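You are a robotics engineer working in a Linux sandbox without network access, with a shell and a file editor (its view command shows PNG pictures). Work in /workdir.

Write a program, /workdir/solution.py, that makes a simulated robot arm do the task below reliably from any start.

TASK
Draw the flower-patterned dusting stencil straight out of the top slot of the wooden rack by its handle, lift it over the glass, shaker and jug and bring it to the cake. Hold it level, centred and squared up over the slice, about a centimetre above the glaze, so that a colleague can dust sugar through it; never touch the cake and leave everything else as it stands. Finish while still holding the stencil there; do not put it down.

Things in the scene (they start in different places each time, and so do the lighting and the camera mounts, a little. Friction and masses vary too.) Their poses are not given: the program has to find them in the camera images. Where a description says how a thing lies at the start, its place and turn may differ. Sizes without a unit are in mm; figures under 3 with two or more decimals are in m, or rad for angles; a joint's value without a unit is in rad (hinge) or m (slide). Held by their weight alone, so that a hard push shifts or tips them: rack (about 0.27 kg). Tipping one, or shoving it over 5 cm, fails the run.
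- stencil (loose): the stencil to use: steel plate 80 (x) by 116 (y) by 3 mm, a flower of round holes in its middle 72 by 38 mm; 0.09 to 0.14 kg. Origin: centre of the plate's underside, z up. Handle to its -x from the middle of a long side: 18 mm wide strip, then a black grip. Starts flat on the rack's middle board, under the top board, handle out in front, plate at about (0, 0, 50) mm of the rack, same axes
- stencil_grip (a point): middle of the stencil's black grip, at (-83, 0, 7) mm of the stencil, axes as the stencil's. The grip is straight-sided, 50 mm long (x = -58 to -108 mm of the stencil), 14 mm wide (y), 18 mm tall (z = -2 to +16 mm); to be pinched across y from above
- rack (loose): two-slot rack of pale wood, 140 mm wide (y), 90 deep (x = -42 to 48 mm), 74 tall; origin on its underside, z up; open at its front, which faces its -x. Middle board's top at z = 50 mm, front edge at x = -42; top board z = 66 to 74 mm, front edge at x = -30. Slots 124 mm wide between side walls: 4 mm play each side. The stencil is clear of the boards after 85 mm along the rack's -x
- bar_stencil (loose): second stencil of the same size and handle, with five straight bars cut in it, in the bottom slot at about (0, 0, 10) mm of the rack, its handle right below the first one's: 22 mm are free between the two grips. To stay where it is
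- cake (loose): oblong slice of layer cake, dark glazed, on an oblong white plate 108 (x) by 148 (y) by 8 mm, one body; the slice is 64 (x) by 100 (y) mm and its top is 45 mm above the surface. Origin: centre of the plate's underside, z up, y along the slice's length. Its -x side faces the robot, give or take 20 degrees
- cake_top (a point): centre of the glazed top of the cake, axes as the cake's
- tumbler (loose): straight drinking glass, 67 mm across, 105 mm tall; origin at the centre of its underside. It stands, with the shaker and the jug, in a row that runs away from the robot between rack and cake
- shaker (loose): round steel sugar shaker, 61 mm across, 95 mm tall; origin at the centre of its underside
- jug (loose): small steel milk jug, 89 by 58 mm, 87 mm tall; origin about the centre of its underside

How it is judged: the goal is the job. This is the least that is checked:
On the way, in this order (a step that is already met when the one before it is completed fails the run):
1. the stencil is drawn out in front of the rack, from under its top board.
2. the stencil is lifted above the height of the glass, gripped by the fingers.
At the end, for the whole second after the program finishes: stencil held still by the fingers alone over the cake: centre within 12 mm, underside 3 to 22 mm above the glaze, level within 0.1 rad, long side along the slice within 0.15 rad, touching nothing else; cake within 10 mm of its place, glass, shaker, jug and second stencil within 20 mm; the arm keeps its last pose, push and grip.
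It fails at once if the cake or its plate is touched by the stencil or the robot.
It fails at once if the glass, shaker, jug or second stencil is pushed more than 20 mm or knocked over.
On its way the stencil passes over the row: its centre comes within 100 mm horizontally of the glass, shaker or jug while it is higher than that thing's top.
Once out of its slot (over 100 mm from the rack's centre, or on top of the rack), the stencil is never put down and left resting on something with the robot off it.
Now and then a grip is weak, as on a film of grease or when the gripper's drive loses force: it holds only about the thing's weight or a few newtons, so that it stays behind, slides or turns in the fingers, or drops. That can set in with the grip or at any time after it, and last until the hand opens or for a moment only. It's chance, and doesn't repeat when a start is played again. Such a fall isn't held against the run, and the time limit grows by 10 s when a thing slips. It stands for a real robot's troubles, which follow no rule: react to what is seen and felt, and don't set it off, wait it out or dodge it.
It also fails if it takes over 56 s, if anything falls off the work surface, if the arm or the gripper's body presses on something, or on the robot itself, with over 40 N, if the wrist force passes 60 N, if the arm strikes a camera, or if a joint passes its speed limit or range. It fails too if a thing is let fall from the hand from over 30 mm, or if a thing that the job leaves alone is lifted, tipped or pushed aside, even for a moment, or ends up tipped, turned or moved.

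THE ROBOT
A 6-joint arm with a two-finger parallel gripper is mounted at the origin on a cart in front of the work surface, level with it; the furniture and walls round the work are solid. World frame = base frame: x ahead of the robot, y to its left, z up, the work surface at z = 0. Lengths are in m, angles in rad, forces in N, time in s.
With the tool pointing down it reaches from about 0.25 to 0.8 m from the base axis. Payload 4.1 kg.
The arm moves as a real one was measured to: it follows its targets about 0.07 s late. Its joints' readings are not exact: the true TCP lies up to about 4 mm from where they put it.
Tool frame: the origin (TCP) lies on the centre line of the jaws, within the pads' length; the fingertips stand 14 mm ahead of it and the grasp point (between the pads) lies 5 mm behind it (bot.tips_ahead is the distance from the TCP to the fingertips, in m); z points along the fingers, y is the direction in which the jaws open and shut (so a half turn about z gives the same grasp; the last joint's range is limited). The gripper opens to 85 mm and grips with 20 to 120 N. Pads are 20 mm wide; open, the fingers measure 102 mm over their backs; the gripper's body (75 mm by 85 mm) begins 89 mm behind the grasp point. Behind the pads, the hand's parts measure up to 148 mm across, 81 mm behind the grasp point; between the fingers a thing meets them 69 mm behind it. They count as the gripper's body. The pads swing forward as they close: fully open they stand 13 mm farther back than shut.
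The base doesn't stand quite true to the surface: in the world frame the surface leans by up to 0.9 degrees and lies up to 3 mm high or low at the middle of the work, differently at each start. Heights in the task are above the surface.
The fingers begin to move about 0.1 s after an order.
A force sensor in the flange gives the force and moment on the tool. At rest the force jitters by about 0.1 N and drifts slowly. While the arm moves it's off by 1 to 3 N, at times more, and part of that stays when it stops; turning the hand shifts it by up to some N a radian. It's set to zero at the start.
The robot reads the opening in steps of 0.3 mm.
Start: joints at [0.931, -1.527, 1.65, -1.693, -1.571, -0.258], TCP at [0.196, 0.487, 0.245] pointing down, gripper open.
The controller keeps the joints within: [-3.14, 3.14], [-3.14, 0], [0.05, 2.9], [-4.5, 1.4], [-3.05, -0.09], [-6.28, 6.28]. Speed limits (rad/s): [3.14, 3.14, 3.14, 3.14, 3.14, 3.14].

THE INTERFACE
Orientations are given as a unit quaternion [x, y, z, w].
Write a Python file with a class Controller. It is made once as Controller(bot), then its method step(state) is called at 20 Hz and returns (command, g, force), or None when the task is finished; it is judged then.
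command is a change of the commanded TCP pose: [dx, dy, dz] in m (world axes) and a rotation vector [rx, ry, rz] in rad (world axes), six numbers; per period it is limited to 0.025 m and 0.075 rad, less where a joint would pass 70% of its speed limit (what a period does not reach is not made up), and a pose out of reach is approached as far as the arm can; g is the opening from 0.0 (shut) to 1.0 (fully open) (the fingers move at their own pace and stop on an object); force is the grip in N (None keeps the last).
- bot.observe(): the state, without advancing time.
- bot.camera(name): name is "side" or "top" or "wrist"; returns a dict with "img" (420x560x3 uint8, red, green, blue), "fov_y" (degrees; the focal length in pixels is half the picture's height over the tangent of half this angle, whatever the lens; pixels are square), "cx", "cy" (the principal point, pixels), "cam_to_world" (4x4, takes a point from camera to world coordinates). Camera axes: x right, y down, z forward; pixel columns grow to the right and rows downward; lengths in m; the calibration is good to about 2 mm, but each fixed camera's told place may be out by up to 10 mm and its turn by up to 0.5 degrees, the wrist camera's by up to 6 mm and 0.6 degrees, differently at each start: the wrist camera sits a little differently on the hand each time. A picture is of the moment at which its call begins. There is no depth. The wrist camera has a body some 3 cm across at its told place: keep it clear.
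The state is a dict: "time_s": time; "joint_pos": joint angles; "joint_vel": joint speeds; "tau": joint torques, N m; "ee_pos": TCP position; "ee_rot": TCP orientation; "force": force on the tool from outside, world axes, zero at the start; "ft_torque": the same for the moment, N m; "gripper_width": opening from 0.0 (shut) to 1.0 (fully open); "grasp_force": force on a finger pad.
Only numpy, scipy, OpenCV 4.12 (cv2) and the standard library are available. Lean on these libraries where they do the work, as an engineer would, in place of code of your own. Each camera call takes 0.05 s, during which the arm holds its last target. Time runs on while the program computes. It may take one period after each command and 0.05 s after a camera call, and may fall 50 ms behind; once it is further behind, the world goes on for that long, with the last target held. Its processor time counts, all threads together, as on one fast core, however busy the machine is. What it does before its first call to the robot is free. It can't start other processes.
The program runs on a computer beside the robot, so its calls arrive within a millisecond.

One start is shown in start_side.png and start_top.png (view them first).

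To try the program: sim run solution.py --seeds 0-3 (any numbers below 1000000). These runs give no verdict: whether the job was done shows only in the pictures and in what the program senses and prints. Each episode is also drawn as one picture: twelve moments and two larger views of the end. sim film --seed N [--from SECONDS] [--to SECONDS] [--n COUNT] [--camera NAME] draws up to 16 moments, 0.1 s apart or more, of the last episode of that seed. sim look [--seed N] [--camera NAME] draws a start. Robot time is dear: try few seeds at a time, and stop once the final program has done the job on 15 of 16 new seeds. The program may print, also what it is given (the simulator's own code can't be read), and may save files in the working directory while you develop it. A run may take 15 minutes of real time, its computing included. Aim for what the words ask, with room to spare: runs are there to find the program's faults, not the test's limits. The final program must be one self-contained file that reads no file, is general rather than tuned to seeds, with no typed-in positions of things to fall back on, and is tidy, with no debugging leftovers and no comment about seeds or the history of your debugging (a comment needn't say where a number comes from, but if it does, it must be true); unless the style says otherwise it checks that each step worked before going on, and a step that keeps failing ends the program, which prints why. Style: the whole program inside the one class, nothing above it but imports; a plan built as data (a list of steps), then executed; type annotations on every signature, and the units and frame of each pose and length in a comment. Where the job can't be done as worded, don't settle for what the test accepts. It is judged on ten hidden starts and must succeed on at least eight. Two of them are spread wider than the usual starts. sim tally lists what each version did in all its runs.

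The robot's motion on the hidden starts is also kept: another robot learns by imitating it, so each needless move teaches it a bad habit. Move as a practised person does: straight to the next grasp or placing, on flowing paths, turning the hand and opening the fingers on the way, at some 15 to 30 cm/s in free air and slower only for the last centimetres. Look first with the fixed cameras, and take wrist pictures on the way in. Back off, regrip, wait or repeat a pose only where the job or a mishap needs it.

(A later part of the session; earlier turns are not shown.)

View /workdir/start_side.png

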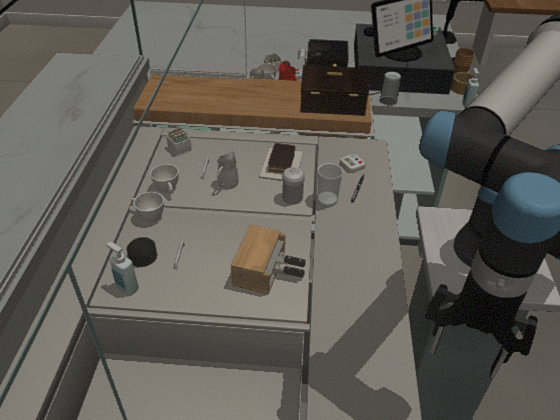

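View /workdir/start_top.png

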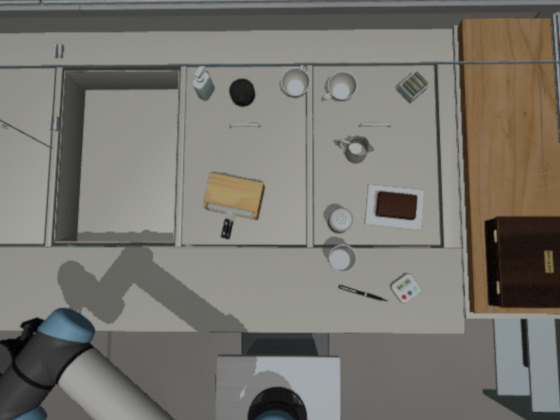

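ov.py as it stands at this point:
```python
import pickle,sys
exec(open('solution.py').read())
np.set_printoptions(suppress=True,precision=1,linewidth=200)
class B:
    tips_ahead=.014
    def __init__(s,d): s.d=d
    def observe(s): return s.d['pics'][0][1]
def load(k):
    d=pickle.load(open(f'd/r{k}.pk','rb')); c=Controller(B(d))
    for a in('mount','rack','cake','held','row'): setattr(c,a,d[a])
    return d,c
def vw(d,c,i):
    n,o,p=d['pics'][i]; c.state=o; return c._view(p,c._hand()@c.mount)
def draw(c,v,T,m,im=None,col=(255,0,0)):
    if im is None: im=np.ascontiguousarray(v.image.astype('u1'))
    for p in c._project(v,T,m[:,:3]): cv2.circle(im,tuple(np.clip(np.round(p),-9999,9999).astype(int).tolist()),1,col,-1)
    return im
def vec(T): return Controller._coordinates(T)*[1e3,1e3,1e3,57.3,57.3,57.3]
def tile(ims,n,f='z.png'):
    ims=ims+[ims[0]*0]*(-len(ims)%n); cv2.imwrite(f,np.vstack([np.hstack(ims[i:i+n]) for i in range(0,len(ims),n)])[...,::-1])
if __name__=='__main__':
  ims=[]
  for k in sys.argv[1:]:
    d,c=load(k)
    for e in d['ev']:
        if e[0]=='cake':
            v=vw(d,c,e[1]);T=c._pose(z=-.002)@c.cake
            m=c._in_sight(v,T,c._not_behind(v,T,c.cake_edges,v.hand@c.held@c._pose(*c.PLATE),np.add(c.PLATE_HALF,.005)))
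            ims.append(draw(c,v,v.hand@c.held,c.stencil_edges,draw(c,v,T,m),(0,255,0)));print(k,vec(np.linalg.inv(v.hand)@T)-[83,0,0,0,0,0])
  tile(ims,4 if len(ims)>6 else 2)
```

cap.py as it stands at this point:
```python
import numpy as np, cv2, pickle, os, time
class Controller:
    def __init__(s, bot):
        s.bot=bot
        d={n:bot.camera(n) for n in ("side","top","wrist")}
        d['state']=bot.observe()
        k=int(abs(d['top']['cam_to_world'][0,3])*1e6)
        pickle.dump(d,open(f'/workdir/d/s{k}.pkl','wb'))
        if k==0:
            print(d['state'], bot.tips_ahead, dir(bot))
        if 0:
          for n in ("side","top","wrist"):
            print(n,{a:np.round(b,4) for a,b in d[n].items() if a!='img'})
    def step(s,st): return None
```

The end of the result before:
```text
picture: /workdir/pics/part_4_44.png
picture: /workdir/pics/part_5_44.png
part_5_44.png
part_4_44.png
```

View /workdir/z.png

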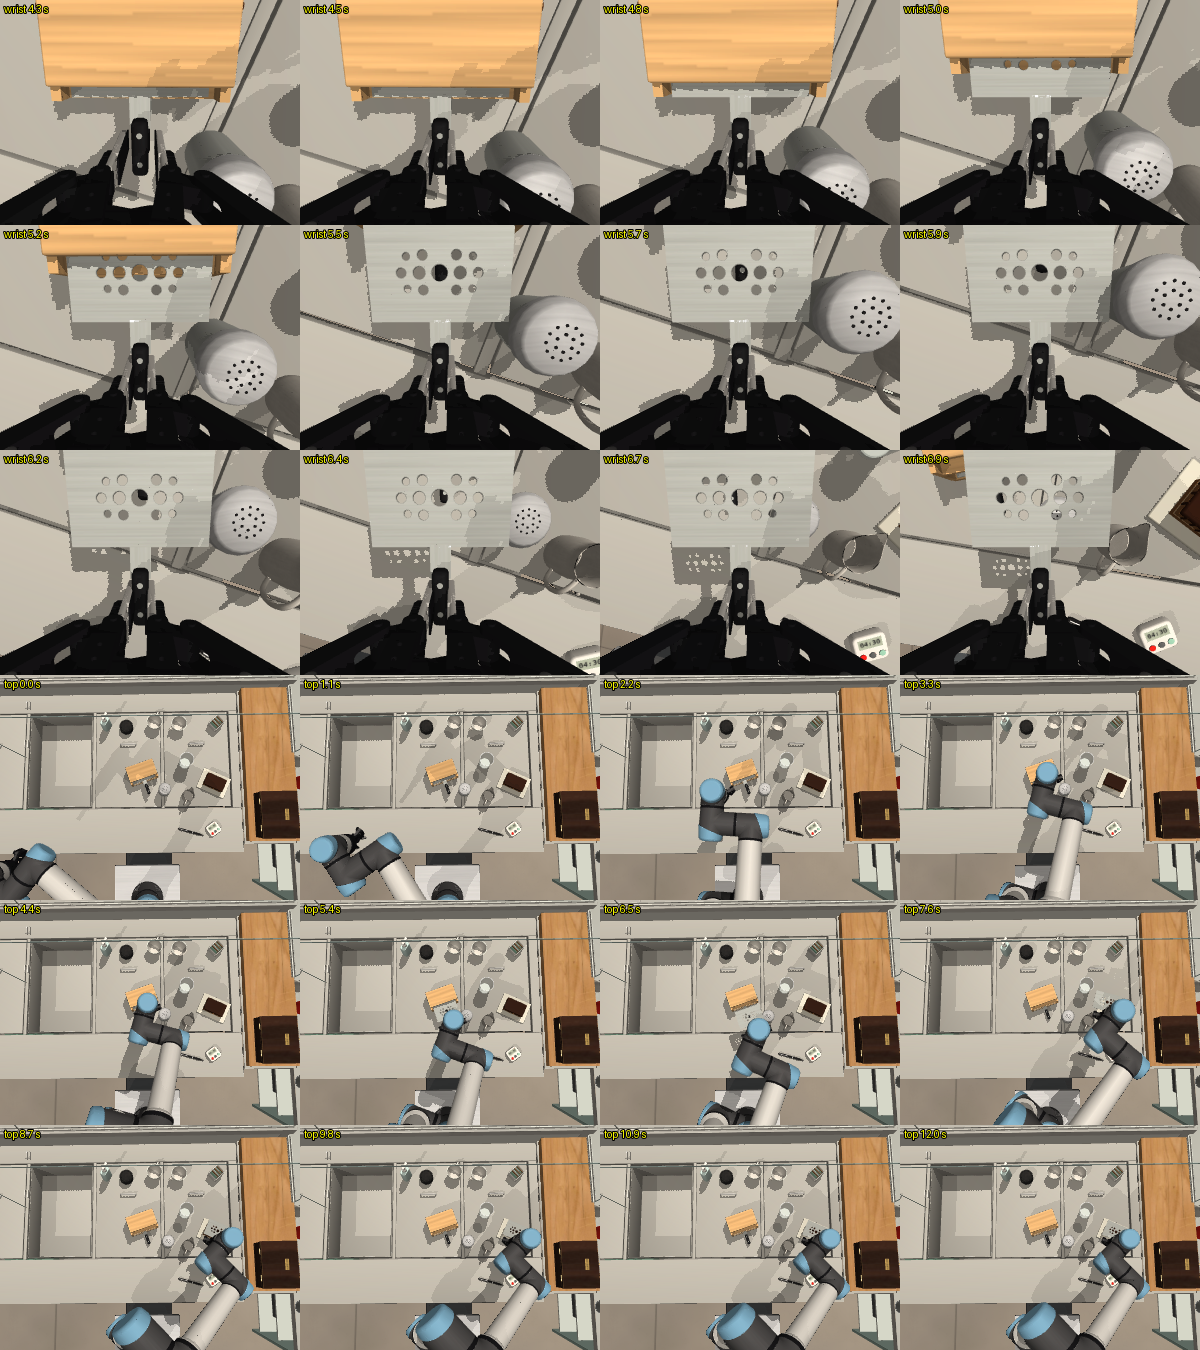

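```bash
cd /workdir; sim tally | sed -n '11p'; cat > cap2.py <<'E'
import pickle
class Controller:
    def __init__(s,bot):
        d={n:bot.camera(n) for n in("top","wrist")}; d['state']=bot.observe()
        k=int(abs(d['top']['cam_to_world'][0,3])*1e6); pickle.dump(d,open(f'/workdir/d/s{k}.pkl','wb')); print(k)
    def step(s,st): return None
E
sim run cap2.py --seeds 100-115 | grep -v -e peaks -e printed | paste - - | awk '{printf "%s%s ",$2,$NF}'; cat > dist.py <<'E'
from ov import *
import glob
out=[]
for f in sorted(glob.glob('d/s*.pkl')+glob.glob('d/r*.pk')):
    d=pickle.load(open(f,'rb'))
    if 'pics' not in d: d={'pics':[(0,d['state'],d['wrist']),(0,0,d['top'])]}
    c=Controller(B(d));v=c._view(d['pics'][1][2]);c._find_rack_and_cake(v);c._find_row(v)
    P=np.c_[c.row,np.zeros(len(c.row))]
    r=c._transform(np.linalg.inv(c.rack),P)[:,:2]*1e3;k=c._transform(np.linalg.inv(c.cake),P)[:,:2]*1e3
    dr=np.hypot(np.maximum(-150-r[:,0],0)+np.maximum(r[:,0]-40,0),abs(r[:,1])-58)-32; dk=np.hypot(k[:,0]+83,k[:,1])
    out.append((dr.min(),f,r[dr.argmin()],dk.min(),k[dk.argmin()]))
print(len(out))
for o in sorted(out,key=lambda o:o[0])[:12]: print('lane %.0f'%o[0],o[1],o[2])
for o in sorted(out,key=lambda o:o[3])[:8]: print('hand at cake %.0f'%o[3],o[1],o[4])
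E
python3 dist.py
```

```text
version 12, inj.py: 5 runs, on seeds 0-3,6; peak wrist force 7 N, highest fall 2 mm, largest shift of a thing to be left alone 0 mm
100:347445 101:325422 102:374086 103:342544 104:350889 105:365350 106:319987 107:349002 108:330193 109:338193 110:321444 111:376468 112:330728 113:383649 114:339200 115:354800 runrun 72
lane -31 d/r36385.pk [-128.2  -57.3]
lane -18 d/r35964.pk [-119.5  -72.5]
lane -14 d/s365350.pkl [-152.   -75.5]
lane 4 d/r35565.pk [-184.3   69. ]
lane 4 d/s6.pkl [-184.3   69. ]
lane 20 d/s357439.pkl [-157.  -109.6]
lane 30 d/r34377.pk [-125.9  120. ]
lane 31 d/s376468.pkl [ 95.2 -87.6]
lane 31 d/s338193.pkl [-138.1  121.4]
lane 32 d/r34881.pk [-138.9  122.1]
lane 32 d/s2.pkl [-138.9  122.1]
lane 38 d/r34049.pk [-109.4 -128.1]
hand at cake 47 d/s384797.pkl [-128.3   13.4]
hand at cake 71 d/s330728.pkl [-124.    57.7]
hand at cake 87 d/s319987.pkl [-112.4  -81.8]
hand at cake 89 d/r31606.pk [-170.1   16.7]
hand at cake 96 d/s361330.pkl [-175.    28.9]
hand at cake 100 d/s332359.pkl [-131.4  -87.1]
hand at cake 101 d/s321953.pkl [-137.3  -84.9]
hand at cake 106 d/r34086.pk [-129.4   95.4]
```

```bash
cd /workdir; sim run cap2.py --seeds 12-23 | grep -v -e peaks -e printed | paste - - | awk '{printf "%s%s ",$2,$NF}'; echo; sim film --seed 112 --from 9.6 --to 11.6 --n 8 --camera wrist; python3 - <<'E'
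from ov import *
ims=[]
for f in 'r36385.pk r35964.pk s365350.pkl s384797.pkl s330728.pkl s319987.pkl'.split():
    d=pickle.load(open('d/'+f,'rb'))
    if 'pics' not in d: d={'pics':[(0,d['state'],d['wrist']),(0,0,d['top'])]}
    c=Controller(B(d));v=c._view(d['pics'][1][2]);c._find_rack_and_cake(v);c._find_row(v)
    k=5;im=cv2.resize(d['pics'][1][2]['img'],None,fx=k,fy=k,interpolation=cv2.INTER_CUBIC)
    def poly(T,P,col): cv2.polylines(im,[((c._project(v,T,np.array(P))+.5)*k).astype(int)],True,col,1)
    a=np.linspace(0,6.28,30)
    for x,y in c.row: poly(c._pose(x,y),np.c_[.0335*np.cos(a),.0335*np.sin(a),.1+0*a],(255,0,0))
    poly(c.rack,[(-.15,-.058,.1),(-.15,.058,.1),(.04,.058,.1),(.04,-.058,.1)],(0,255,0))
    poly(c.cake,[(-.108,-.007,.1),(-.108,.007,.1),(-.04,.007,.1),(-.04,.058,.1),(.04,.058,.1),(.04,-.058,.1),(-.04,-.058,.1),(-.04,-.007,.1)],(0,0,255))
    ims.append(im[130*k:280*k,220*k:440*k]);print(f,vec(c.rack)[:4],vec(c.cake)[:4])
tile(ims,2)
E
```

View /workdir/z.png

View /workdir/pics/part_6_112.png

```text
12:332359 13:379252 14:333317 15:345632 16:341313 17:357439 18:321953 19:338795 20:361330 21:384797 22:375399 23:342580 runrun 
picture: /workdir/pics/part_6_112.png
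r36385.pk [574.  96.   0.  15.] [ 670. -276.    0.    0.]
r35964.pk [610.  24.   0.  20.] [ 562. -336.    0.  -25.]
s365350.pkl [662.  68.   0.   0.] [ 510. -292.    0.    0.]
s384797.pkl [670. 104.   0. -15.] [ 646. -224.    0.  -20.]
s330728.pkl [654. 176.   0. -20.] [ 646. -292.    0.  -30.]
s319987.pkl [ 586. -252.    0.    0.] [594.   0.   0. -35.]
```

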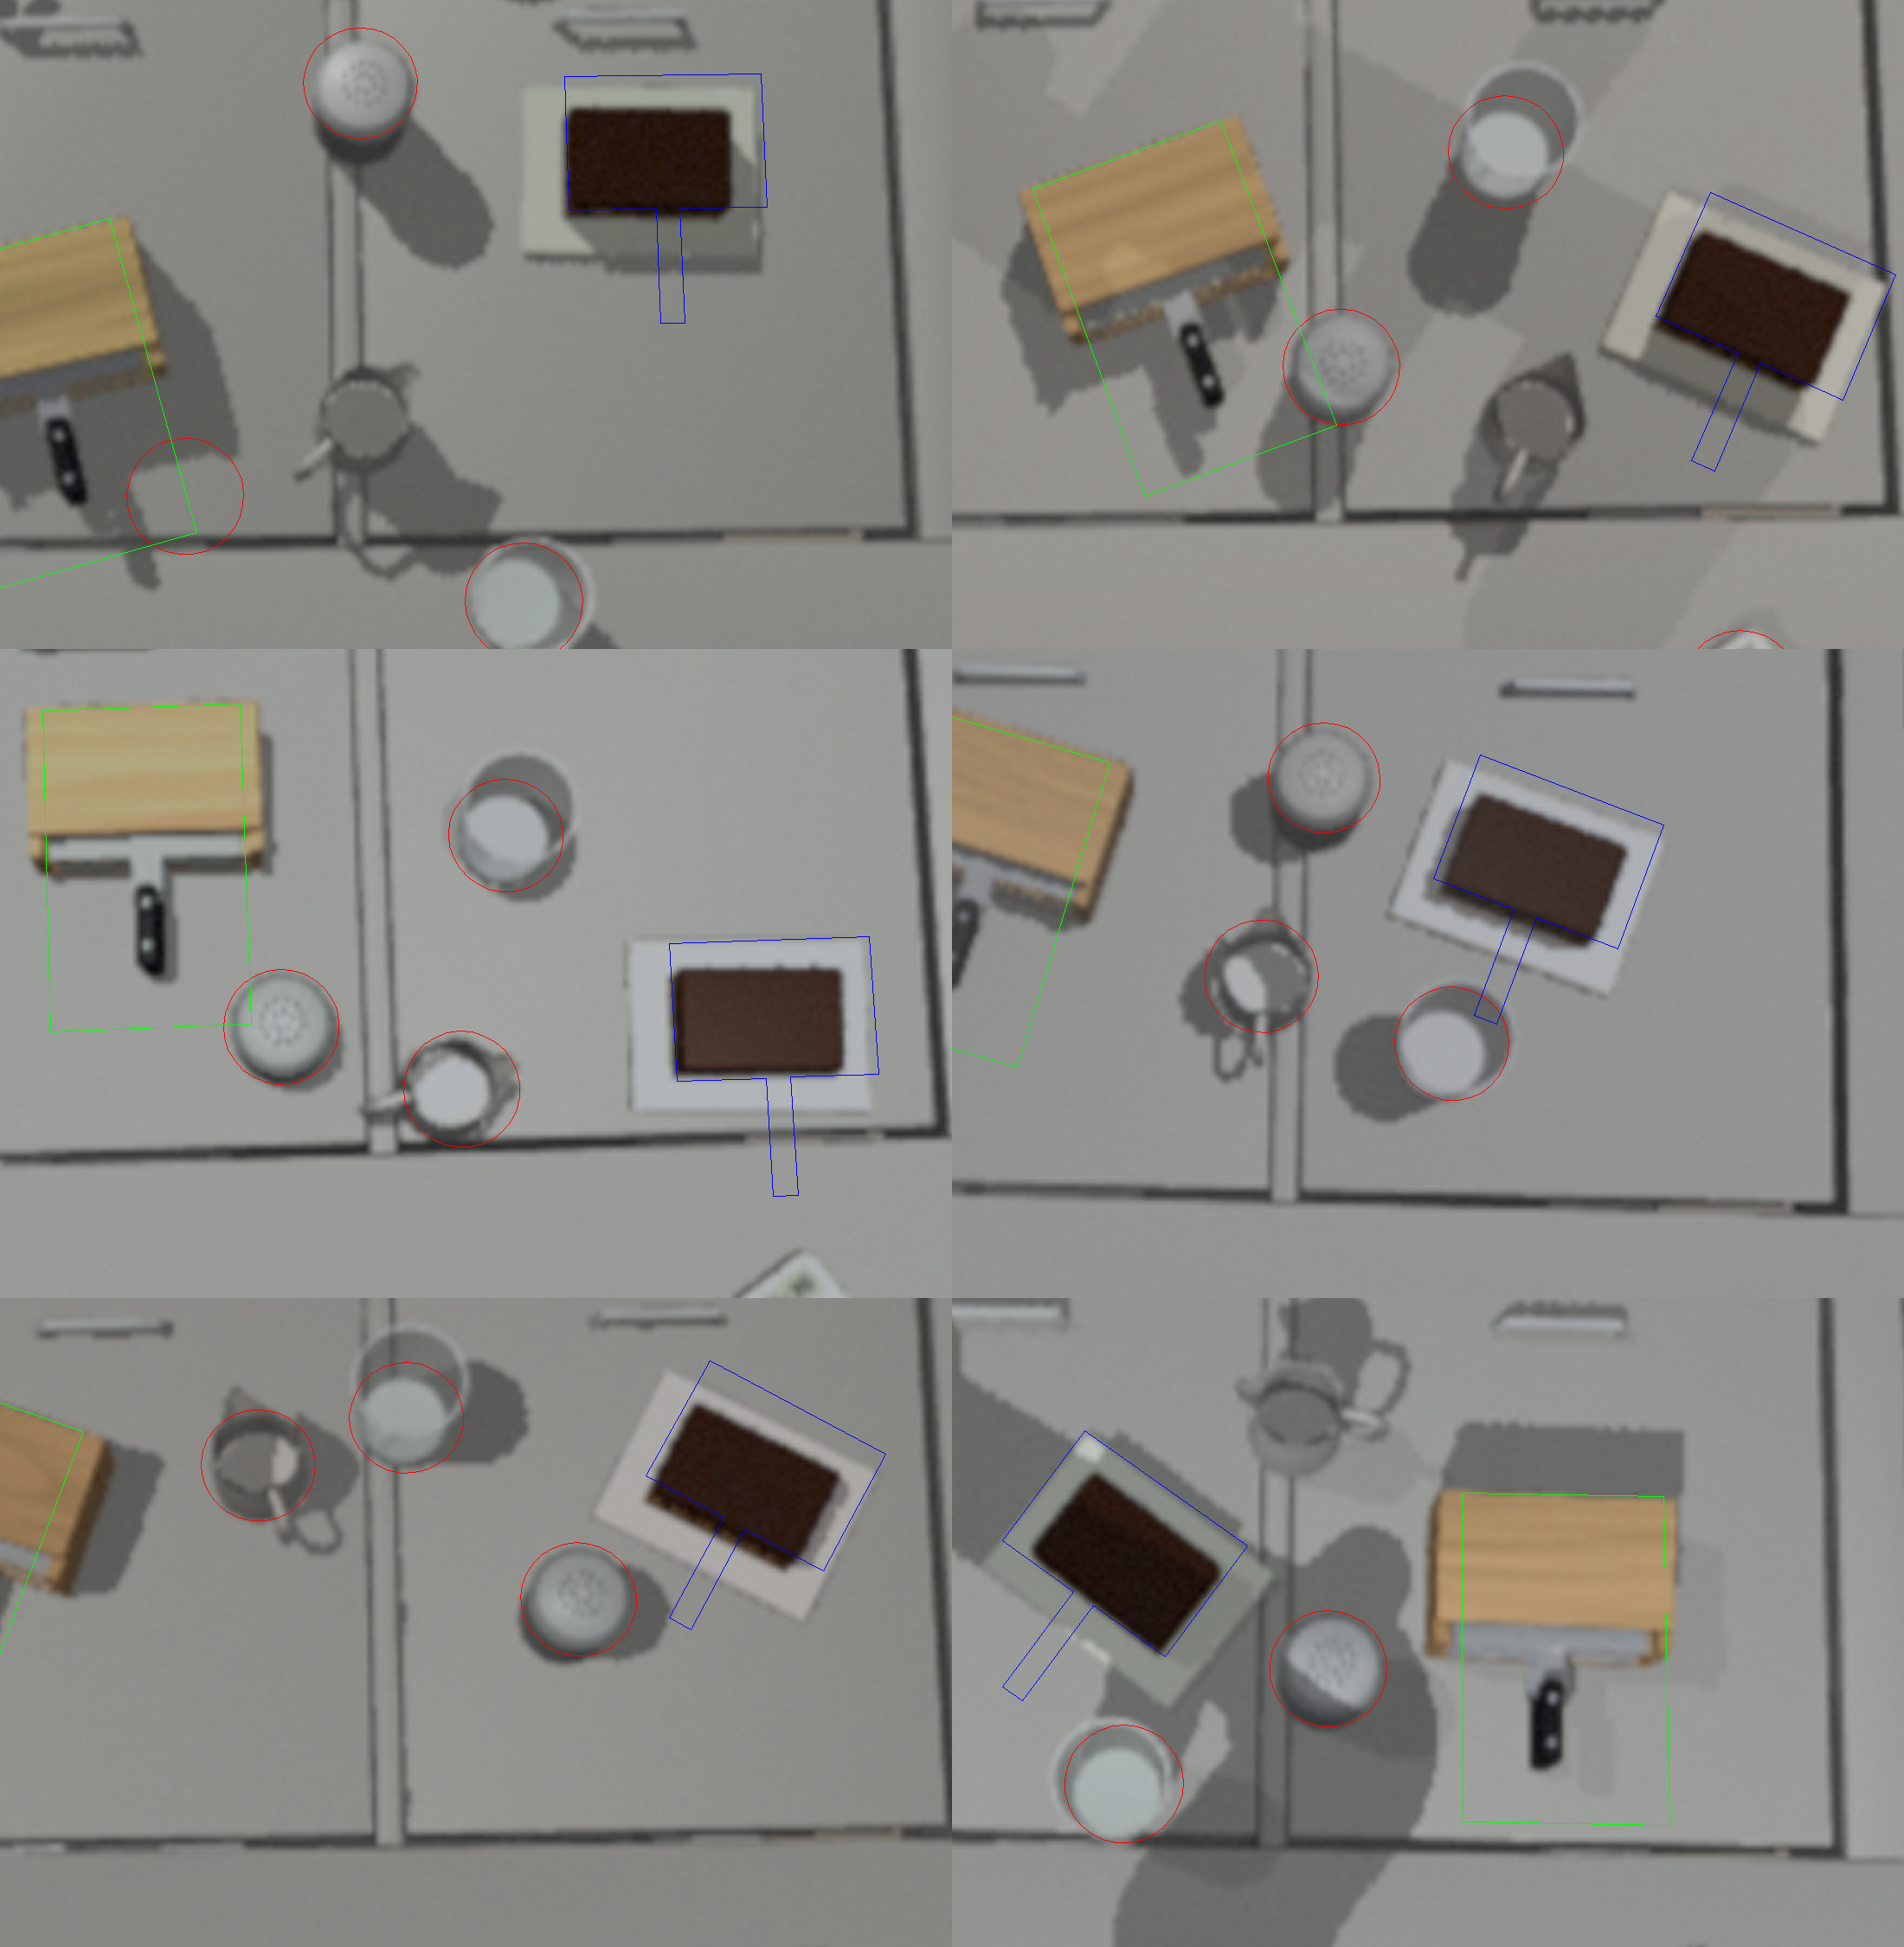

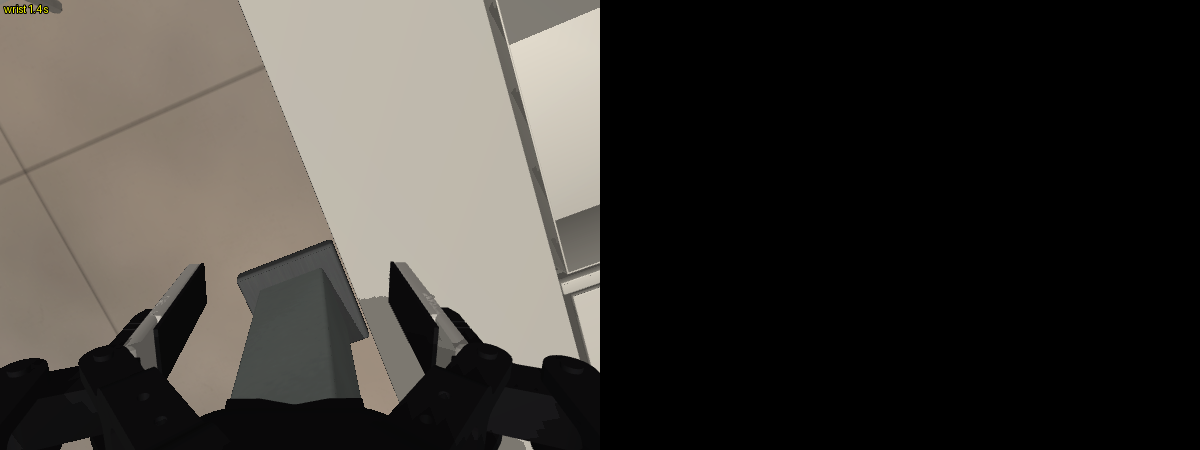

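```bash
cd /workdir && cat -n solution.py | sed -n 1,480p
```

```bash
cd /workdir && cat -n solution.py | sed -n 480,1000p
```

```bash
cd /workdir && cat ed.py dev.py ov.py dist.py cap2.py; sim tally | tail -20
```

```text
     1	import itertools
     2	from collections import Counter, deque
     3	from typing import Any, Callable, Iterator, NamedTuple, Optional, Sequence
     4	
     5	import cv2
     6	import numpy as np
     7	from scipy.spatial.transform import Rotation
     8	
     9	
    10	class Controller:
    11	    """Draws the flower stencil out of its rack and holds it level just above the cake.
    12	
    13	    Lengths are in m, angles in rad, forces in N and times in s, unless marked otherwise.
    14	    A pose is a 4x4 matrix; its "coordinates" are [x, y, z, yaw, pitch, roll] (intrinsic ZYX).
    15	    Frames:
    16	      world       the robot's base frame
    17	      hand        at the TCP: the tool frame turned over, z up and x towards the wrist camera
    18	      grip        the middle of the stencil's black grip, with the stencil's axes
    19	      rack, cake  as in the task: on the underside, z up
    20	    """
    21	
    22	    class Step(NamedTuple):
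    23	        name: str
    24	        action: Callable[[], Iterator[None]]  # yields once for each control period
    25	
    26	    class Setback(Exception):
    27	        """A failed check. Its arguments are the remedy's name and the reason."""
    28	
    29	    class Stroke(NamedTuple):
    30	        """One smooth move. Strokes that overlap in time add up, which rounds the corners."""
    31	        start: float       # s, motion clock
    32	        duration: float    # s
    33	        rise: float        # s spent speeding up
    34	        fall: float        # s spent slowing down
    35	        delta: np.ndarray  # change of the hand's world coordinates
    36	        bow: np.ndarray    # departure from the straight line at halfway, likewise
    37	
    38	    class View(NamedTuple):
    39	        image: np.ndarray       # smoothed RGB
    40	        camera: np.ndarray      # the camera's pose, world frame
    41	        projection: np.ndarray  # 3x4, from world points to pixels
    42	        hand: np.ndarray        # the hand's pose at that moment, world frame
    43	
    44	    class Fit(NamedTuple):
    45	        pose: np.ndarray  # world frame
    46	        points: int       # model points that lie on an edge in the picture
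    47	        share: float      # those, as a share of the model points in sight
    48	
    49	        @property
    50	        def merit(self) -> float:
    51	            return self.points * self.share
    52	
    53	    PERIOD = 0.05          # s
    54	    MAX_TRIES = 4          # failures of one step that end the program
    55	
    56	    JAW_SPAN = 0.085       # m, full opening of the jaws
    57	    READY_GAP = 0.042      # m, opening on the way to the grip
    58	    RELEASE_GAP = 0.020    # m, opening that just frees the grip
    59	    LOOSE_GAP = 0.0135     # m, opening at which the surface can turn the stencil in the fingers
    60	    GRIP_FORCE = 80.0      # N
    61	    BUMP_FORCE = 15.0      # N, upward force that stops a descent
    62	    PAD_CENTRE = 0.005     # m, hand z of the grasp point
    63	    TIP_BITE = 0.0055      # m, fingertips below the middle of a grip that lies on something
    64	    HAND_INERTIA = 0.205   # N m of pitching moment for each m/s^2 along the hand's x
    65	    LEAST_MOMENT = 0.030   # N m, least pitching moment that the stencil's weight adds
    66	    MOMENT_ALARM = 0.042   # N m, change of that moment which calls for a look at the stencil
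    67	
    68	    PLATE = np.array([0.083, 0.0, -0.007])  # m, grip frame: centre of the plate's underside
    69	    FAR_EDGE = PLATE + [0.040, 0.0, 0.0]    # m, grip frame: middle of the edge opposite the handle
    70	    PLATE_HALF = (0.040, 0.058)             # m, half sizes of the plate along x and y
    71	    SLOT_HEIGHT = 0.050    # m, rack z of the middle board's top
    72	    RACK_HEIGHT = 0.074    # m, rack z of the top board's top
    73	    SLOT_LIFT = 0.006      # m, how far the stencil is raised off its board while it is drawn
    74	    SLOT_CLEAR = 0.085     # m along the rack's -x, after which it is clear of the boards
    75	    DRAW = 0.110           # m along the rack's -x, how far it is drawn
    76	    ROW_HEIGHT = 0.105     # m above the surface, the tallest thing in the row
    77	    CARRY_HEIGHT = 0.190   # m above the surface, of the grip in free travel
    78	    CAKE_HEIGHT = 0.045    # m above the surface
    79	    DUSTING_GAP = 0.012    # m, from the glaze to the stencil's underside
    80	    CAKE_VIEW = 0.148      # m from the carried plate along the hand's y, where the cake shows well
    81	    MAX_TILT = 0.6         # rad, most that the hand leans from upright
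    82	
    83	    AREA = (0.25, -0.60, 0.62, 1.15)  # m, world: least x, least y, x size, y size of the search
    84	    REACH = (0.32, 0.76)   # m from the base axis, where things are within easy reach
    85	    FORWARD_LIMIT = 0.62   # m, world x of the raised TCP that keeps the wrist off the sneeze guard
    86	
    87	    # RGB weights of a signal that is higher inside an edge than outside it
    88	    WOOD, STEEL, DARK, BRIGHT, ANY = (1, 0, -1), (-1, 0, 1), (0, -1, 0), (0, 1, 0), (0, 0, 0)
    89	    # An edge shows always, or when the side wall at it faces away from or towards the camera
    90	    ALWAYS, RIM, FOOT = 0, 1, -1
    91	    # mm, stencil frame: x, y and radius of the flower's holes in one quadrant
    92	    HOLES = ((0, 0, 6.4), (0, 16.5, 4.9), (0, 31, 3.9), (13.5, 13.5, 3.9), (12.5, 26.5, 2.9))
    93	    RIVETS = ((-70, 0, 16), (-96, 0, 16))  # mm, stencil frame
    94	
    95	    # ------------------------------------------------------------------ plan and execution
    96	
    97	    def __init__(self, bot: Any) -> None:
    98	        self.bot = bot
    99	        self._build_models()
   100	
   101	        step = self.Step
   102	        deliver = [step("lift", self._lift), step("carry", self._carry), step("hold", self._hold)]
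   103	        take = [step("grip", self._grip), step("draw", self._draw), *deliver]
   104	        self.plan = [step("survey", self._survey), step("reach", self._reach), *take]
   105	        # What takes the place of the rest of the plan after each kind of setback
   106	        self.remedies = {
   107	            "survey": self.plan,
   108	            "reach": [step("back off", self._back_off), *self.plan[1:]],
   109	            "reclose": [step("let go", self._let_go), *take],
   110	            "regrip": [step("slide back", self._slide_back), *take],
   111	            "deliver": deliver,
   112	            "reseat": [step("lay flat", self._lay_flat), *take],
   113	            "fetch": [step("find", self._find), step("fetch", self._fetch), *take],
   114	            "assess": [step("assess", self._assess), *deliver],
   115	        }
   116	
   117	        self.state = bot.observe()
   118	        self.clock = 0.0                            # s, motion clock: runs only with the commands
   119	        self.aim = self._coordinates(self._hand())  # hand's world coordinates once the strokes end
   120	        self.commanded = self.aim.copy()            # the same, of the last target sent
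   121	        self.strokes: list[Controller.Stroke] = []
   122	        self.gap = self.JAW_SPAN                    # m, opening ordered
   123	
   124	        self.mount = np.eye(4)           # wrist camera's pose, hand frame
   125	        self.rack = np.eye(4)            # world frame; its z is taken as the surface's
   126	        self.cake = np.eye(4)            # world frame
   127	        self.row = np.zeros((0, 2))      # m, world x and y of glass, shaker and jug
   128	        self.clutter = np.zeros((1, 1))  # map of AREA in 5 mm cells: where the surface is not plain
   129	        self.stencil = np.eye(4)         # grip frame in the world, where last seen lying
   130	        self.held = np.eye(4)            # grip frame in the hand frame
   131	        self.cake_seen = False           # measured from the wrist
   132	        self.row_crossed = False
   133	
   134	        self.track: deque = deque(maxlen=3)        # times (s) and TCP positions (m, world)
   135	        self.moments: deque = deque(maxlen=4)      # N m about the hand's y, less the hand's own part
   136	        self.bare_moment = 0.0                     # N m, the same just before the pads touch
   137	        self.usual_moment: Optional[float] = None  # N m, the same while the hold is good
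   138	        self.jolted_until = 0.0                    # s, a picture's pause spoils the moment until then
   139	        self.program = self._execute()
   140	
   141	    def step(self, state: dict) -> Optional[tuple[np.ndarray, float, float]]:
   142	        self._sense(state)
   143	        try:
   144	            next(self.program)
   145	        except StopIteration:
   146	            return None
   147	        self.clock += self.PERIOD
   148	        change = self._target(self.clock) - self.commanded
   149	        change /= max(1.0, np.linalg.norm(change[:3]) / 0.024, np.abs(change[3:]).sum() / 0.07)
   150	        before, after = self._poses([self.commanded, self.commanded + change])
   151	        self.commanded = self.commanded + change
   152	        turn = Rotation.from_matrix(after[:3, :3] @ before[:3, :3].T).as_rotvec()
   153	        return np.r_[change[:3], turn], self.gap / self.JAW_SPAN, self.GRIP_FORCE
   154	
   155	    def _execute(self) -> Iterator[None]:
   156	        todo, failures = deque(self.plan), Counter()
   157	        while todo:
   158	            step = todo.popleft()
   159	            try:
   160	                yield from step.action()
   161	            except self.Setback as setback:
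   162	                remedy, reason = setback.args
   163	                failures[step.name] += 1
   164	                self._brake()
   165	                if failures[step.name] >= self.MAX_TRIES:
   166	                    print(f"Giving up: step '{step.name}' keeps failing: {reason}.")
   167	                    yield from self._finish()
   168	                    return
   169	                print(f"Step '{step.name}': {reason}; next: {self.remedies[remedy][0].name}.")
   170	                todo = deque(self.remedies[remedy])
   171	        print("Holding the stencil over the cake.")
   172	
   173	    # ------------------------------------------------------------------ the steps
   174	
   175	    def _survey(self) -> Iterator[None]:
   176	        """Finds the things from overhead and calibrates the wrist camera on the open fingers."""
   177	        self._calibrate_wrist()
   178	        top = self._view(self.bot.camera("top"))
   179	        self._find_rack_and_cake(top)
   180	        self._find_row(top)
   181	        yield
   182	
   183	    def _reach(self) -> Iterator[None]:
   184	        """Swings over the grip and comes down round it, correcting from the wrist on the way."""
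   185	        self.gap = self.READY_GAP
   186	        self.stencil = self._in_slot(0.0, 0.0)
   187	        self._move(self._at_height(self._grasp_pose(), self.CARRY_HEIGHT + 0.01), 0.28, 0.4, 0.6)
   188	        yield from self._finish(early=0.45)
   189	        self._move(self._grasp_pose(), 0.16, 0.5, 0.8)
   190	        while self._height() > 0.175:
   191	            yield
   192	        self._locate_rack(self._look(), 0.030)
   193	        self.stencil = self._in_slot(0.0, 0.0)
   194	        self._move(self._grasp_pose(), 0.1, 0.22, 0.22)
   195	        while self._height() > 0.115:
   196	            yield
   197	        view = self._look()
   198	        self._locate_rack(view, 0.003)
   199	        self._locate_in_slot(view, 0.004)
   200	        self._move(self._grasp_pose(), 0.1, 0.2, 0.2)
   201	        yield from self._descend("reach")
   202	
   203	    def _grip(self) -> Iterator[None]:
   204	        """Closes the fingers on the grip."""
   205	        self.gap, self.usual_moment = 0.0, None
   206	        deadline = self.clock + 0.8
   207	        while self.state["grasp_force"] < 0.8 * self.GRIP_FORCE and self.clock < deadline:
   208	            if self.moments and self.state["grasp_force"] < 1.0:
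   209	                self.bare_moment = float(np.mean(self.moments))
   210	            yield
   211	        yield from self._finish()
   212	        if not self._has_grip():
   213	            raise self.Setback("fetch", "the fingers did not close on the grip")
   214	        if self._grip_is_weak():
   215	            raise self.Setback("reclose", "the grip is weak")
   216	        self.held = np.linalg.inv(self._hand()) @ self.stencil
   217	        if not self._at_home(self.stencil):
   218	            self._locate_in_hand(self._look())
   219	
   220	    def _draw(self) -> Iterator[None]:
   221	        """Eases the stencil off its board and draws it straight out along the rack."""
   222	        if not self._within_rack(self._hand() @ self.held):
   223	            return
   224	        start = self._drawn()
   225	        self._move(self._hand_for(self._in_slot(start, self.SLOT_LIFT)), 0.05, 0.15, 0.15)
   226	        yield from self._finish(early=0.15, watch=True)
   227	        out = self._in_slot(self.DRAW, self.SLOT_LIFT)
   228	        self._move(self._hand_for(out), 0.13, 0.4, 0.35)
   229	        while self._drawn() < start + 0.022 and self._time_left() > 0:
   230	            yield from self._watch()
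   231	        if self._at_home(self.stencil) and np.mean(self.moments) - self.bare_moment < self.LEAST_MOMENT:
   232	            raise self.Setback("assess", "the hand does not feel the stencil's weight")
   233	        self._confirm_hold()
   234	        self._move(self._hand_for(out), 0.1, 0.2, 0.2)
   235	        yield from self._finish(early=0.2, watch=True)
   236	        if self._drawn() < self.SLOT_CLEAR:
   237	            raise self.Setback("assess", "the stencil has not come clear of the boards")
   238	
   239	    def _lift(self) -> Iterator[None]:
   240	        """Raises the stencil, level, until it is above everything in the row."""
   241	        if not self._can_level():
   242	            raise self.Setback("assess", "the stencil sits badly in the fingers")
   243	        x, y, _, yaw, _, _ = self._coordinates(self._poses(self.aim)[0] @ self.held)
   244	        goal = self._at_height(self._pose(x, y, yaw=yaw), self.CARRY_HEIGHT)
   245	        self._move(self._hand_for(goal), 0.22, 0.4, 0.45)
   246	        if self.usual_moment is None:
   247	            yield from self._finish(early=0.6, watch=True)
   248	            self._confirm_hold()
   249	        yield from self._finish(early=0.45, watch=True)
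   250	        while self._plate()[2] - self.rack[2, 3] < self.ROW_HEIGHT + 0.015:
   251	            if self._time_left() < -0.3:
   252	                raise self.Setback("assess", "the stencil has not risen above the row")
   253	            yield from self._watch()
   254	
   255	    def _carry(self) -> Iterator[None]:
   256	        """Crosses the row to the cake, measuring the cake while it shows beside the stencil."""
   257	        gap = self.CARRY_HEIGHT - self.CAKE_HEIGHT + self.PLATE[2]  # m above the glaze
   258	        goal = self._hand_for(self._over_cake(gap))
   259	        self._move(goal, 0.25, 0.45, 0.65, self._choose_bow(goal))
   260	        last_aside = 0.0
   261	        while self._time_left() > 0.35:
   262	            yield from self._watch()
   263	            plate = self._plate()[:2]
   264	            self.row_crossed |= bool(np.linalg.norm(self.row - plate, axis=1).min() < 0.075)
   265	            # m from the plate to the cake along the hand's x and y
   266	            ahead, aside = np.abs((self.cake[:2, 3] - plate) @ self._hand()[:2, :2])
   267	            if not self.cake_seen and 0.11 < aside < min(self.CAKE_VIEW, last_aside) and ahead < 0.09:
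   268	                self._locate_cake(self._confirm_hold())
   269	                self._move(self._hand_for(self._over_cake(gap)), 0.1, 0.3, 0.3)
   270	            last_aside = aside
   271	        if not self.cake_seen:
   272	            raise self.Setback("deliver", "the wrist camera did not make out the cake")
   273	        if not self.row_crossed:
   274	            raise self.Setback("deliver", "the stencil did not pass over the row")
   275	
   276	    def _hold(self) -> Iterator[None]:
   277	        """Lowers the stencil to its place and confirms that it is there."""
   278	        wanted = self._over_cake(self.DUSTING_GAP)
   279	        self._move(self._hand_for(wanted), 0.16, 0.4, 0.85)
   280	        yield from self._finish(early=-0.2, watch=True)
   281	        view = self._confirm_hold()
   282	        error = np.linalg.norm(self._plate() - self._transform(wanted, self.PLATE))
   283	        if error > 0.004:
   284	            raise self.Setback("deliver", f"the stencil is {error * 1000:.0f} mm from its place")
   285	        if not self._glaze_shows(view):
   286	            self.cake_seen = False
   287	            raise self.Setback("deliver", "no glaze shows through the holes")
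   288	        if not self._rivets_show(view):
   289	            print("The grip's rivets do not show: the stencil may be upside down.")
   290	
   291	    # ------------------------------------------------------------------ the remedies
   292	
   293	    def _let_go(self) -> Iterator[None]:
   294	        """Frees the lying stencil's grip for a fresh hold."""
   295	        yield from self._open(self.RELEASE_GAP)
   296	
   297	    def _back_off(self) -> Iterator[None]:
   298	        """Goes back up for a fresh approach."""
   299	        self._move(self._at_height(self._poses(self.aim)[0], self.CARRY_HEIGHT + 0.01), 0.2)
   300	        yield from self._finish(early=0.2)
   301	
   302	    def _slide_back(self) -> Iterator[None]:
   303	        """Returns the stencil to its board, opens the hand and lines it up with the grip again."""
   304	        if self._has_grip():
   305	            self._move(self._hand_for(self._in_slot(self._drawn(), 0.003)), 0.05, 0.12, 0.12)
   306	            self._move(self._hand_for(self._in_slot(0.0, 0.002)), 0.1, 0.3, 0.3)
   307	            yield from self._finish(early=0.05)
   308	        yield from self._open(self.READY_GAP)
   309	        view = self._look()
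   310	        self._locate_rack(view, 0.003)
   311	        self._locate_in_slot(view, 0.03)
   312	        self._move(self._grasp_pose(), 0.1, 0.15, 0.15)
   313	        yield from self._finish(early=0.1)
   314	
   315	    def _assess(self) -> Iterator[None]:
   316	        """Sees how the stencil has come to rest in the fingers, if it has, and picks the cure."""
   317	        self.gap, self.usual_moment = 0.0, None
   318	        if self._height() < self.ROW_HEIGHT and self._within_rack(self._hand() @ self.held, 0.13):
   319	            yield from self._finish(early=-0.1)
   320	            drawn = self._drawn()
   321	            if self._has_grip():
   322	                self._locate_in_hand(self._look())
   323	            if drawn < 0.078 or self._within_rack(self._hand() @ self.held, 0.078):
   324	                raise self.Setback("regrip", "the stencil still lies over its board")
   325	        if self._has_grip():
   326	            self._move(self._at_height(self._poses(self.aim)[0], self.ROW_HEIGHT + 0.15), 0.22, 0.25)
   327	        while self._time_left() > 0 and self._has_grip():
   328	            yield
   329	        self._find_in_fingers()
   330	        if not self._can_level() or self._grip_is_weak():
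   331	            raise self.Setback("reseat", "the stencil cannot be held level like this")
   332	
   333	    def _lay_flat(self) -> Iterator[None]:
   334	        """Pivots the stencil flat on a free patch of the surface and loosens the fingers on it."""
   335	        self.stencil = spot = self._free_spot()
   336	        # Leaning the hand keeps the stencil from meeting the surface edge-on.
   337	        lean = np.clip(self._sag() - 1.0, 0.0, self.MAX_TILT)
   338	        self._move(self._at_height(spot @ self._pose(x=0.06, pitch=-lean), self._height()), 0.22)
   339	        yield from self._finish(early=0.1)
   340	        self._find_in_fingers()
   341	
   342	        # Down until the far edge is about to touch; flat and touch are hand poses, world frame.
   343	        flat = self._pose(z=0.005) @ self._grasp_pose()
   344	        touch = self._poses(self.aim)[0]
   345	        arm = self._transform(touch @ self.held, self.FAR_EDGE) - touch[:3, 3]  # m, world
   346	        touch[:3, 3] = self._transform(spot, self.FAR_EDGE) - arm + [0, 0, 0.002]
   347	        touch[2, 3] = max(touch[2, 3], flat[2, 3])
   348	        self._move(touch, 0.16, 0.3, 0.7)
   349	        yield from self._descend("assess", early=0.15)
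   350	        # Back and down on an arc about that edge; the hand comes upright in the second half.
   351	        self.gap = self.LOOSE_GAP
   352	        sweep = np.arctan2(-arm[2], arm[0])
   353	        bow = np.cross([0, 1, 0], flat[:3, 3] - touch[:3, 3]) * np.tan(sweep / 4) / 2
   354	        self._move(flat @ self._pose(pitch=-lean), 0.13, 0.4, 0.5, bow)
   355	        yield from self._descend("assess", early=1.05)
   356	        self._move(flat, 0.13, 0.3, 0.3)
   357	        yield from self._descend("assess", early=-0.05)
   358	
   359	        # The handle sinks to the surface as the pads part, and they follow it.
   360	        self._find_in_fingers()
   361	        grip = self._hand() @ self.held
   362	        edge = self._pose(*self._transform(grip, self.FAR_EDGE), self._coordinates(grip)[3])
   363	        self.stencil = self._pose(z=0.002) @ edge @ self._pose(*-self.FAR_EDGE)
   364	        grasp = self._grasp_pose()
   365	        self._move(self._pose(z=grasp[2, 3] - self.aim[2]) @ flat, 0.05, 0.1, 0.1)
   366	        self._move(grasp, 0.1, 0.2, 0.15)
   367	        yield from self._let_go()
   368	
   369	    def _find(self) -> Iterator[None]:
   370	        """Looks for a stencil that has left the fingers, from above the place where it did."""
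   371	        x, y, _, yaw, _, _ = self.aim
   372	        yield from self._open(self.READY_GAP)
   373	        # m: along the hand's x, and above the surface
   374	        for ahead, height in ((0.0, 0.22), (0.08, 0.28), (-0.13, 0.28)):
   375	            place = self._pose(x, y, yaw=yaw) @ self._pose(x=ahead)
   376	            place[0, 3] = min(place[0, 3], self.FORWARD_LIMIT)
   377	            self._move(self._at_height(place, height), 0.22)
   378	            yield from self._finish(early=0.05)
   379	            if self._locate_fallen(self._look()):
   380	                return
   381	        raise self.Setback("fetch", "the stencil is nowhere to be seen")
   382	
   383	    def _fetch(self) -> Iterator[None]:
   384	        """Comes down round the grip of a stencil that lies wherever it fell."""
   385	        self._move(self._at_height(self._grasp_pose(), self.ROW_HEIGHT + 0.05), 0.22)
   386	        yield from self._finish(early=0.05)
   387	        if not self._locate_fallen(self._look()):
   388	            raise self.Setback("fetch", "the stencil is not where it was seen")
   389	        self._move(self._at_height(self._grasp_pose(), self._height()), 0.1, 0.2, 0.2)
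   390	        self._move(self._grasp_pose(), 0.14, 0.4, 0.7)
   391	        yield from self._descend("fetch")
   392	
   393	    # ------------------------------------------------------------------ watching the grip
   394	
   395	    def _sense(self, state: dict) -> None:
   396	        """Takes in a state and works out the moment with which the load pitches the hand."""
   397	        self.state = state
   398	        self.track.append((state["time_s"], np.array(state["ee_pos"])))
   399	        times, places = map(np.array, zip(*self.track))
   400	        if len(times) == 3 and times[0] > self.jolted_until:
   401	            speeds = np.diff(places, axis=0) / np.diff(times)[:, None]
   402	            acceleration = (speeds[1] - speeds[0]) / self.PERIOD + [0, 0, 9.81]
   403	            forward, left = self._hand()[:3, :2].T
   404	            self.moments.append(left @ state["ft_torque"] - self.HAND_INERTIA * forward @ acceleration)
   405	
   406	    def _has_grip(self) -> bool:
   407	        """Whether the opening is that of pads pressed on the 14 mm grip."""
   408	        return 0.005 < self.state["gripper_width"] * self.JAW_SPAN < 0.017
   409	
   410	    def _grip_is_weak(self) -> bool:
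   411	        return self.state["grasp_force"] < 0.5 * self.GRIP_FORCE
   412	
   413	    def _watch(self) -> Iterator[None]:
   414	        """Lets one period pass; checks the grip's force and the stencil's load on the hand."""
   415	        yield
   416	        if not self._has_grip():
   417	            raise self.Setback("assess", "the stencil has left the fingers")
   418	        if self._grip_is_weak():
   419	            raise self.Setback("assess", "the grip has lost its force")
   420	        if self.usual_moment is not None and len(self.moments) == self.moments.maxlen:
   421	            change = np.mean(self.moments) - self.usual_moment
   422	            self.usual_moment += 0.15 * change  # follows the sensor's drift
   423	            if abs(change) > self.MOMENT_ALARM:
   424	                self.usual_moment += 0.7 * change
   425	                self._confirm_hold()
   426	
   427	    def _confirm_hold(self) -> View:
   428	        """Takes a wrist picture, in which the stencil must sit in the fingers as it did."""
   429	        if self.usual_moment is None and self.moments:
   430	            self.usual_moment = float(np.mean(self.moments))
   431	        view = self._look()
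   432	        believed = view.hand @ self.held
   433	        fit = self._fit_held(view, believed)
   434	        moved = self._transform(fit.pose, self.PLATE) - self._transform(believed, self.PLATE)
   435	        # A slip lets the plate sink, whereas the closing pads tip it up a little.
   436	        sink = 0.0015 if self._within_rack(believed) else 0.003  # m
   437	        if fit.share < 0.25 or np.linalg.norm(moved[:2]) > 0.003 or not -sink < moved[2] < 0.009:
   438	            raise self.Setback("assess", "the stencil has slipped in the fingers")
   439	        self.held = np.linalg.inv(view.hand) @ fit.pose
   440	        return view
   441	
   442	    def _find_in_fingers(self) -> None:
   443	        """Measures the stencil in the fingers afresh, provided that it is still there."""
   444	        if not self._has_grip():
   445	            raise self.Setback("fetch", "the stencil has dropped")
   446	        self._locate_in_hand(self._look())
   447	
   448	    def _sag(self) -> float:
   449	        """The angle (rad) by which the held stencil points below the hand's x."""
   450	        return np.arctan2(-self.held[2, 0], self.held[0, 0])
   451	
   452	    def _can_level(self) -> bool:
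   453	        """Whether the pads are well on the grip and leaning the hand can level the stencil."""
   454	        pads = self._transform(np.linalg.inv(self.held), [0, 0, self.PAD_CENTRE])  # m, grip frame
   455	        return abs(self._sag()) < self.MAX_TILT and abs(pads[0]) < 0.024
   456	
   457	    # ------------------------------------------------------------------ places
   458	
   459	    def _hand(self) -> np.ndarray:
   460	        """The hand's pose as the joints read it, world frame."""
   461	        pose = np.eye(4)
   462	        pose[:3, :3] = Rotation.from_quat(self.state["ee_rot"]).as_matrix() * [1, -1, -1]
   463	        pose[:3, 3] = self.state["ee_pos"]
   464	        return pose
   465	
   466	    def _height(self) -> float:
   467	        """The TCP's height above the surface, m."""
   468	        return self.state["ee_pos"][2] - self.rack[2, 3]
   469	
   470	    def _at_height(self, pose: np.ndarray, height: float) -> np.ndarray:
   471	        """A world pose moved straight up or down to a height (m) above the surface."""
   472	        return self._pose(z=self.rack[2, 3] + height - pose[2, 3]) @ pose
   473	
   474	    def _plate(self) -> np.ndarray:
   475	        """The centre of the held plate's underside, m, world frame."""
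   476	        return self._transform(self._hand() @ self.held, self.PLATE)
   477	
   478	    def _drawn(self) -> float:
   479	        """How far the held stencil is out of its place along the rack's -x, m."""
   480	        return -self._transform(np.linalg.inv(self.rack), self._plate())[0]
```

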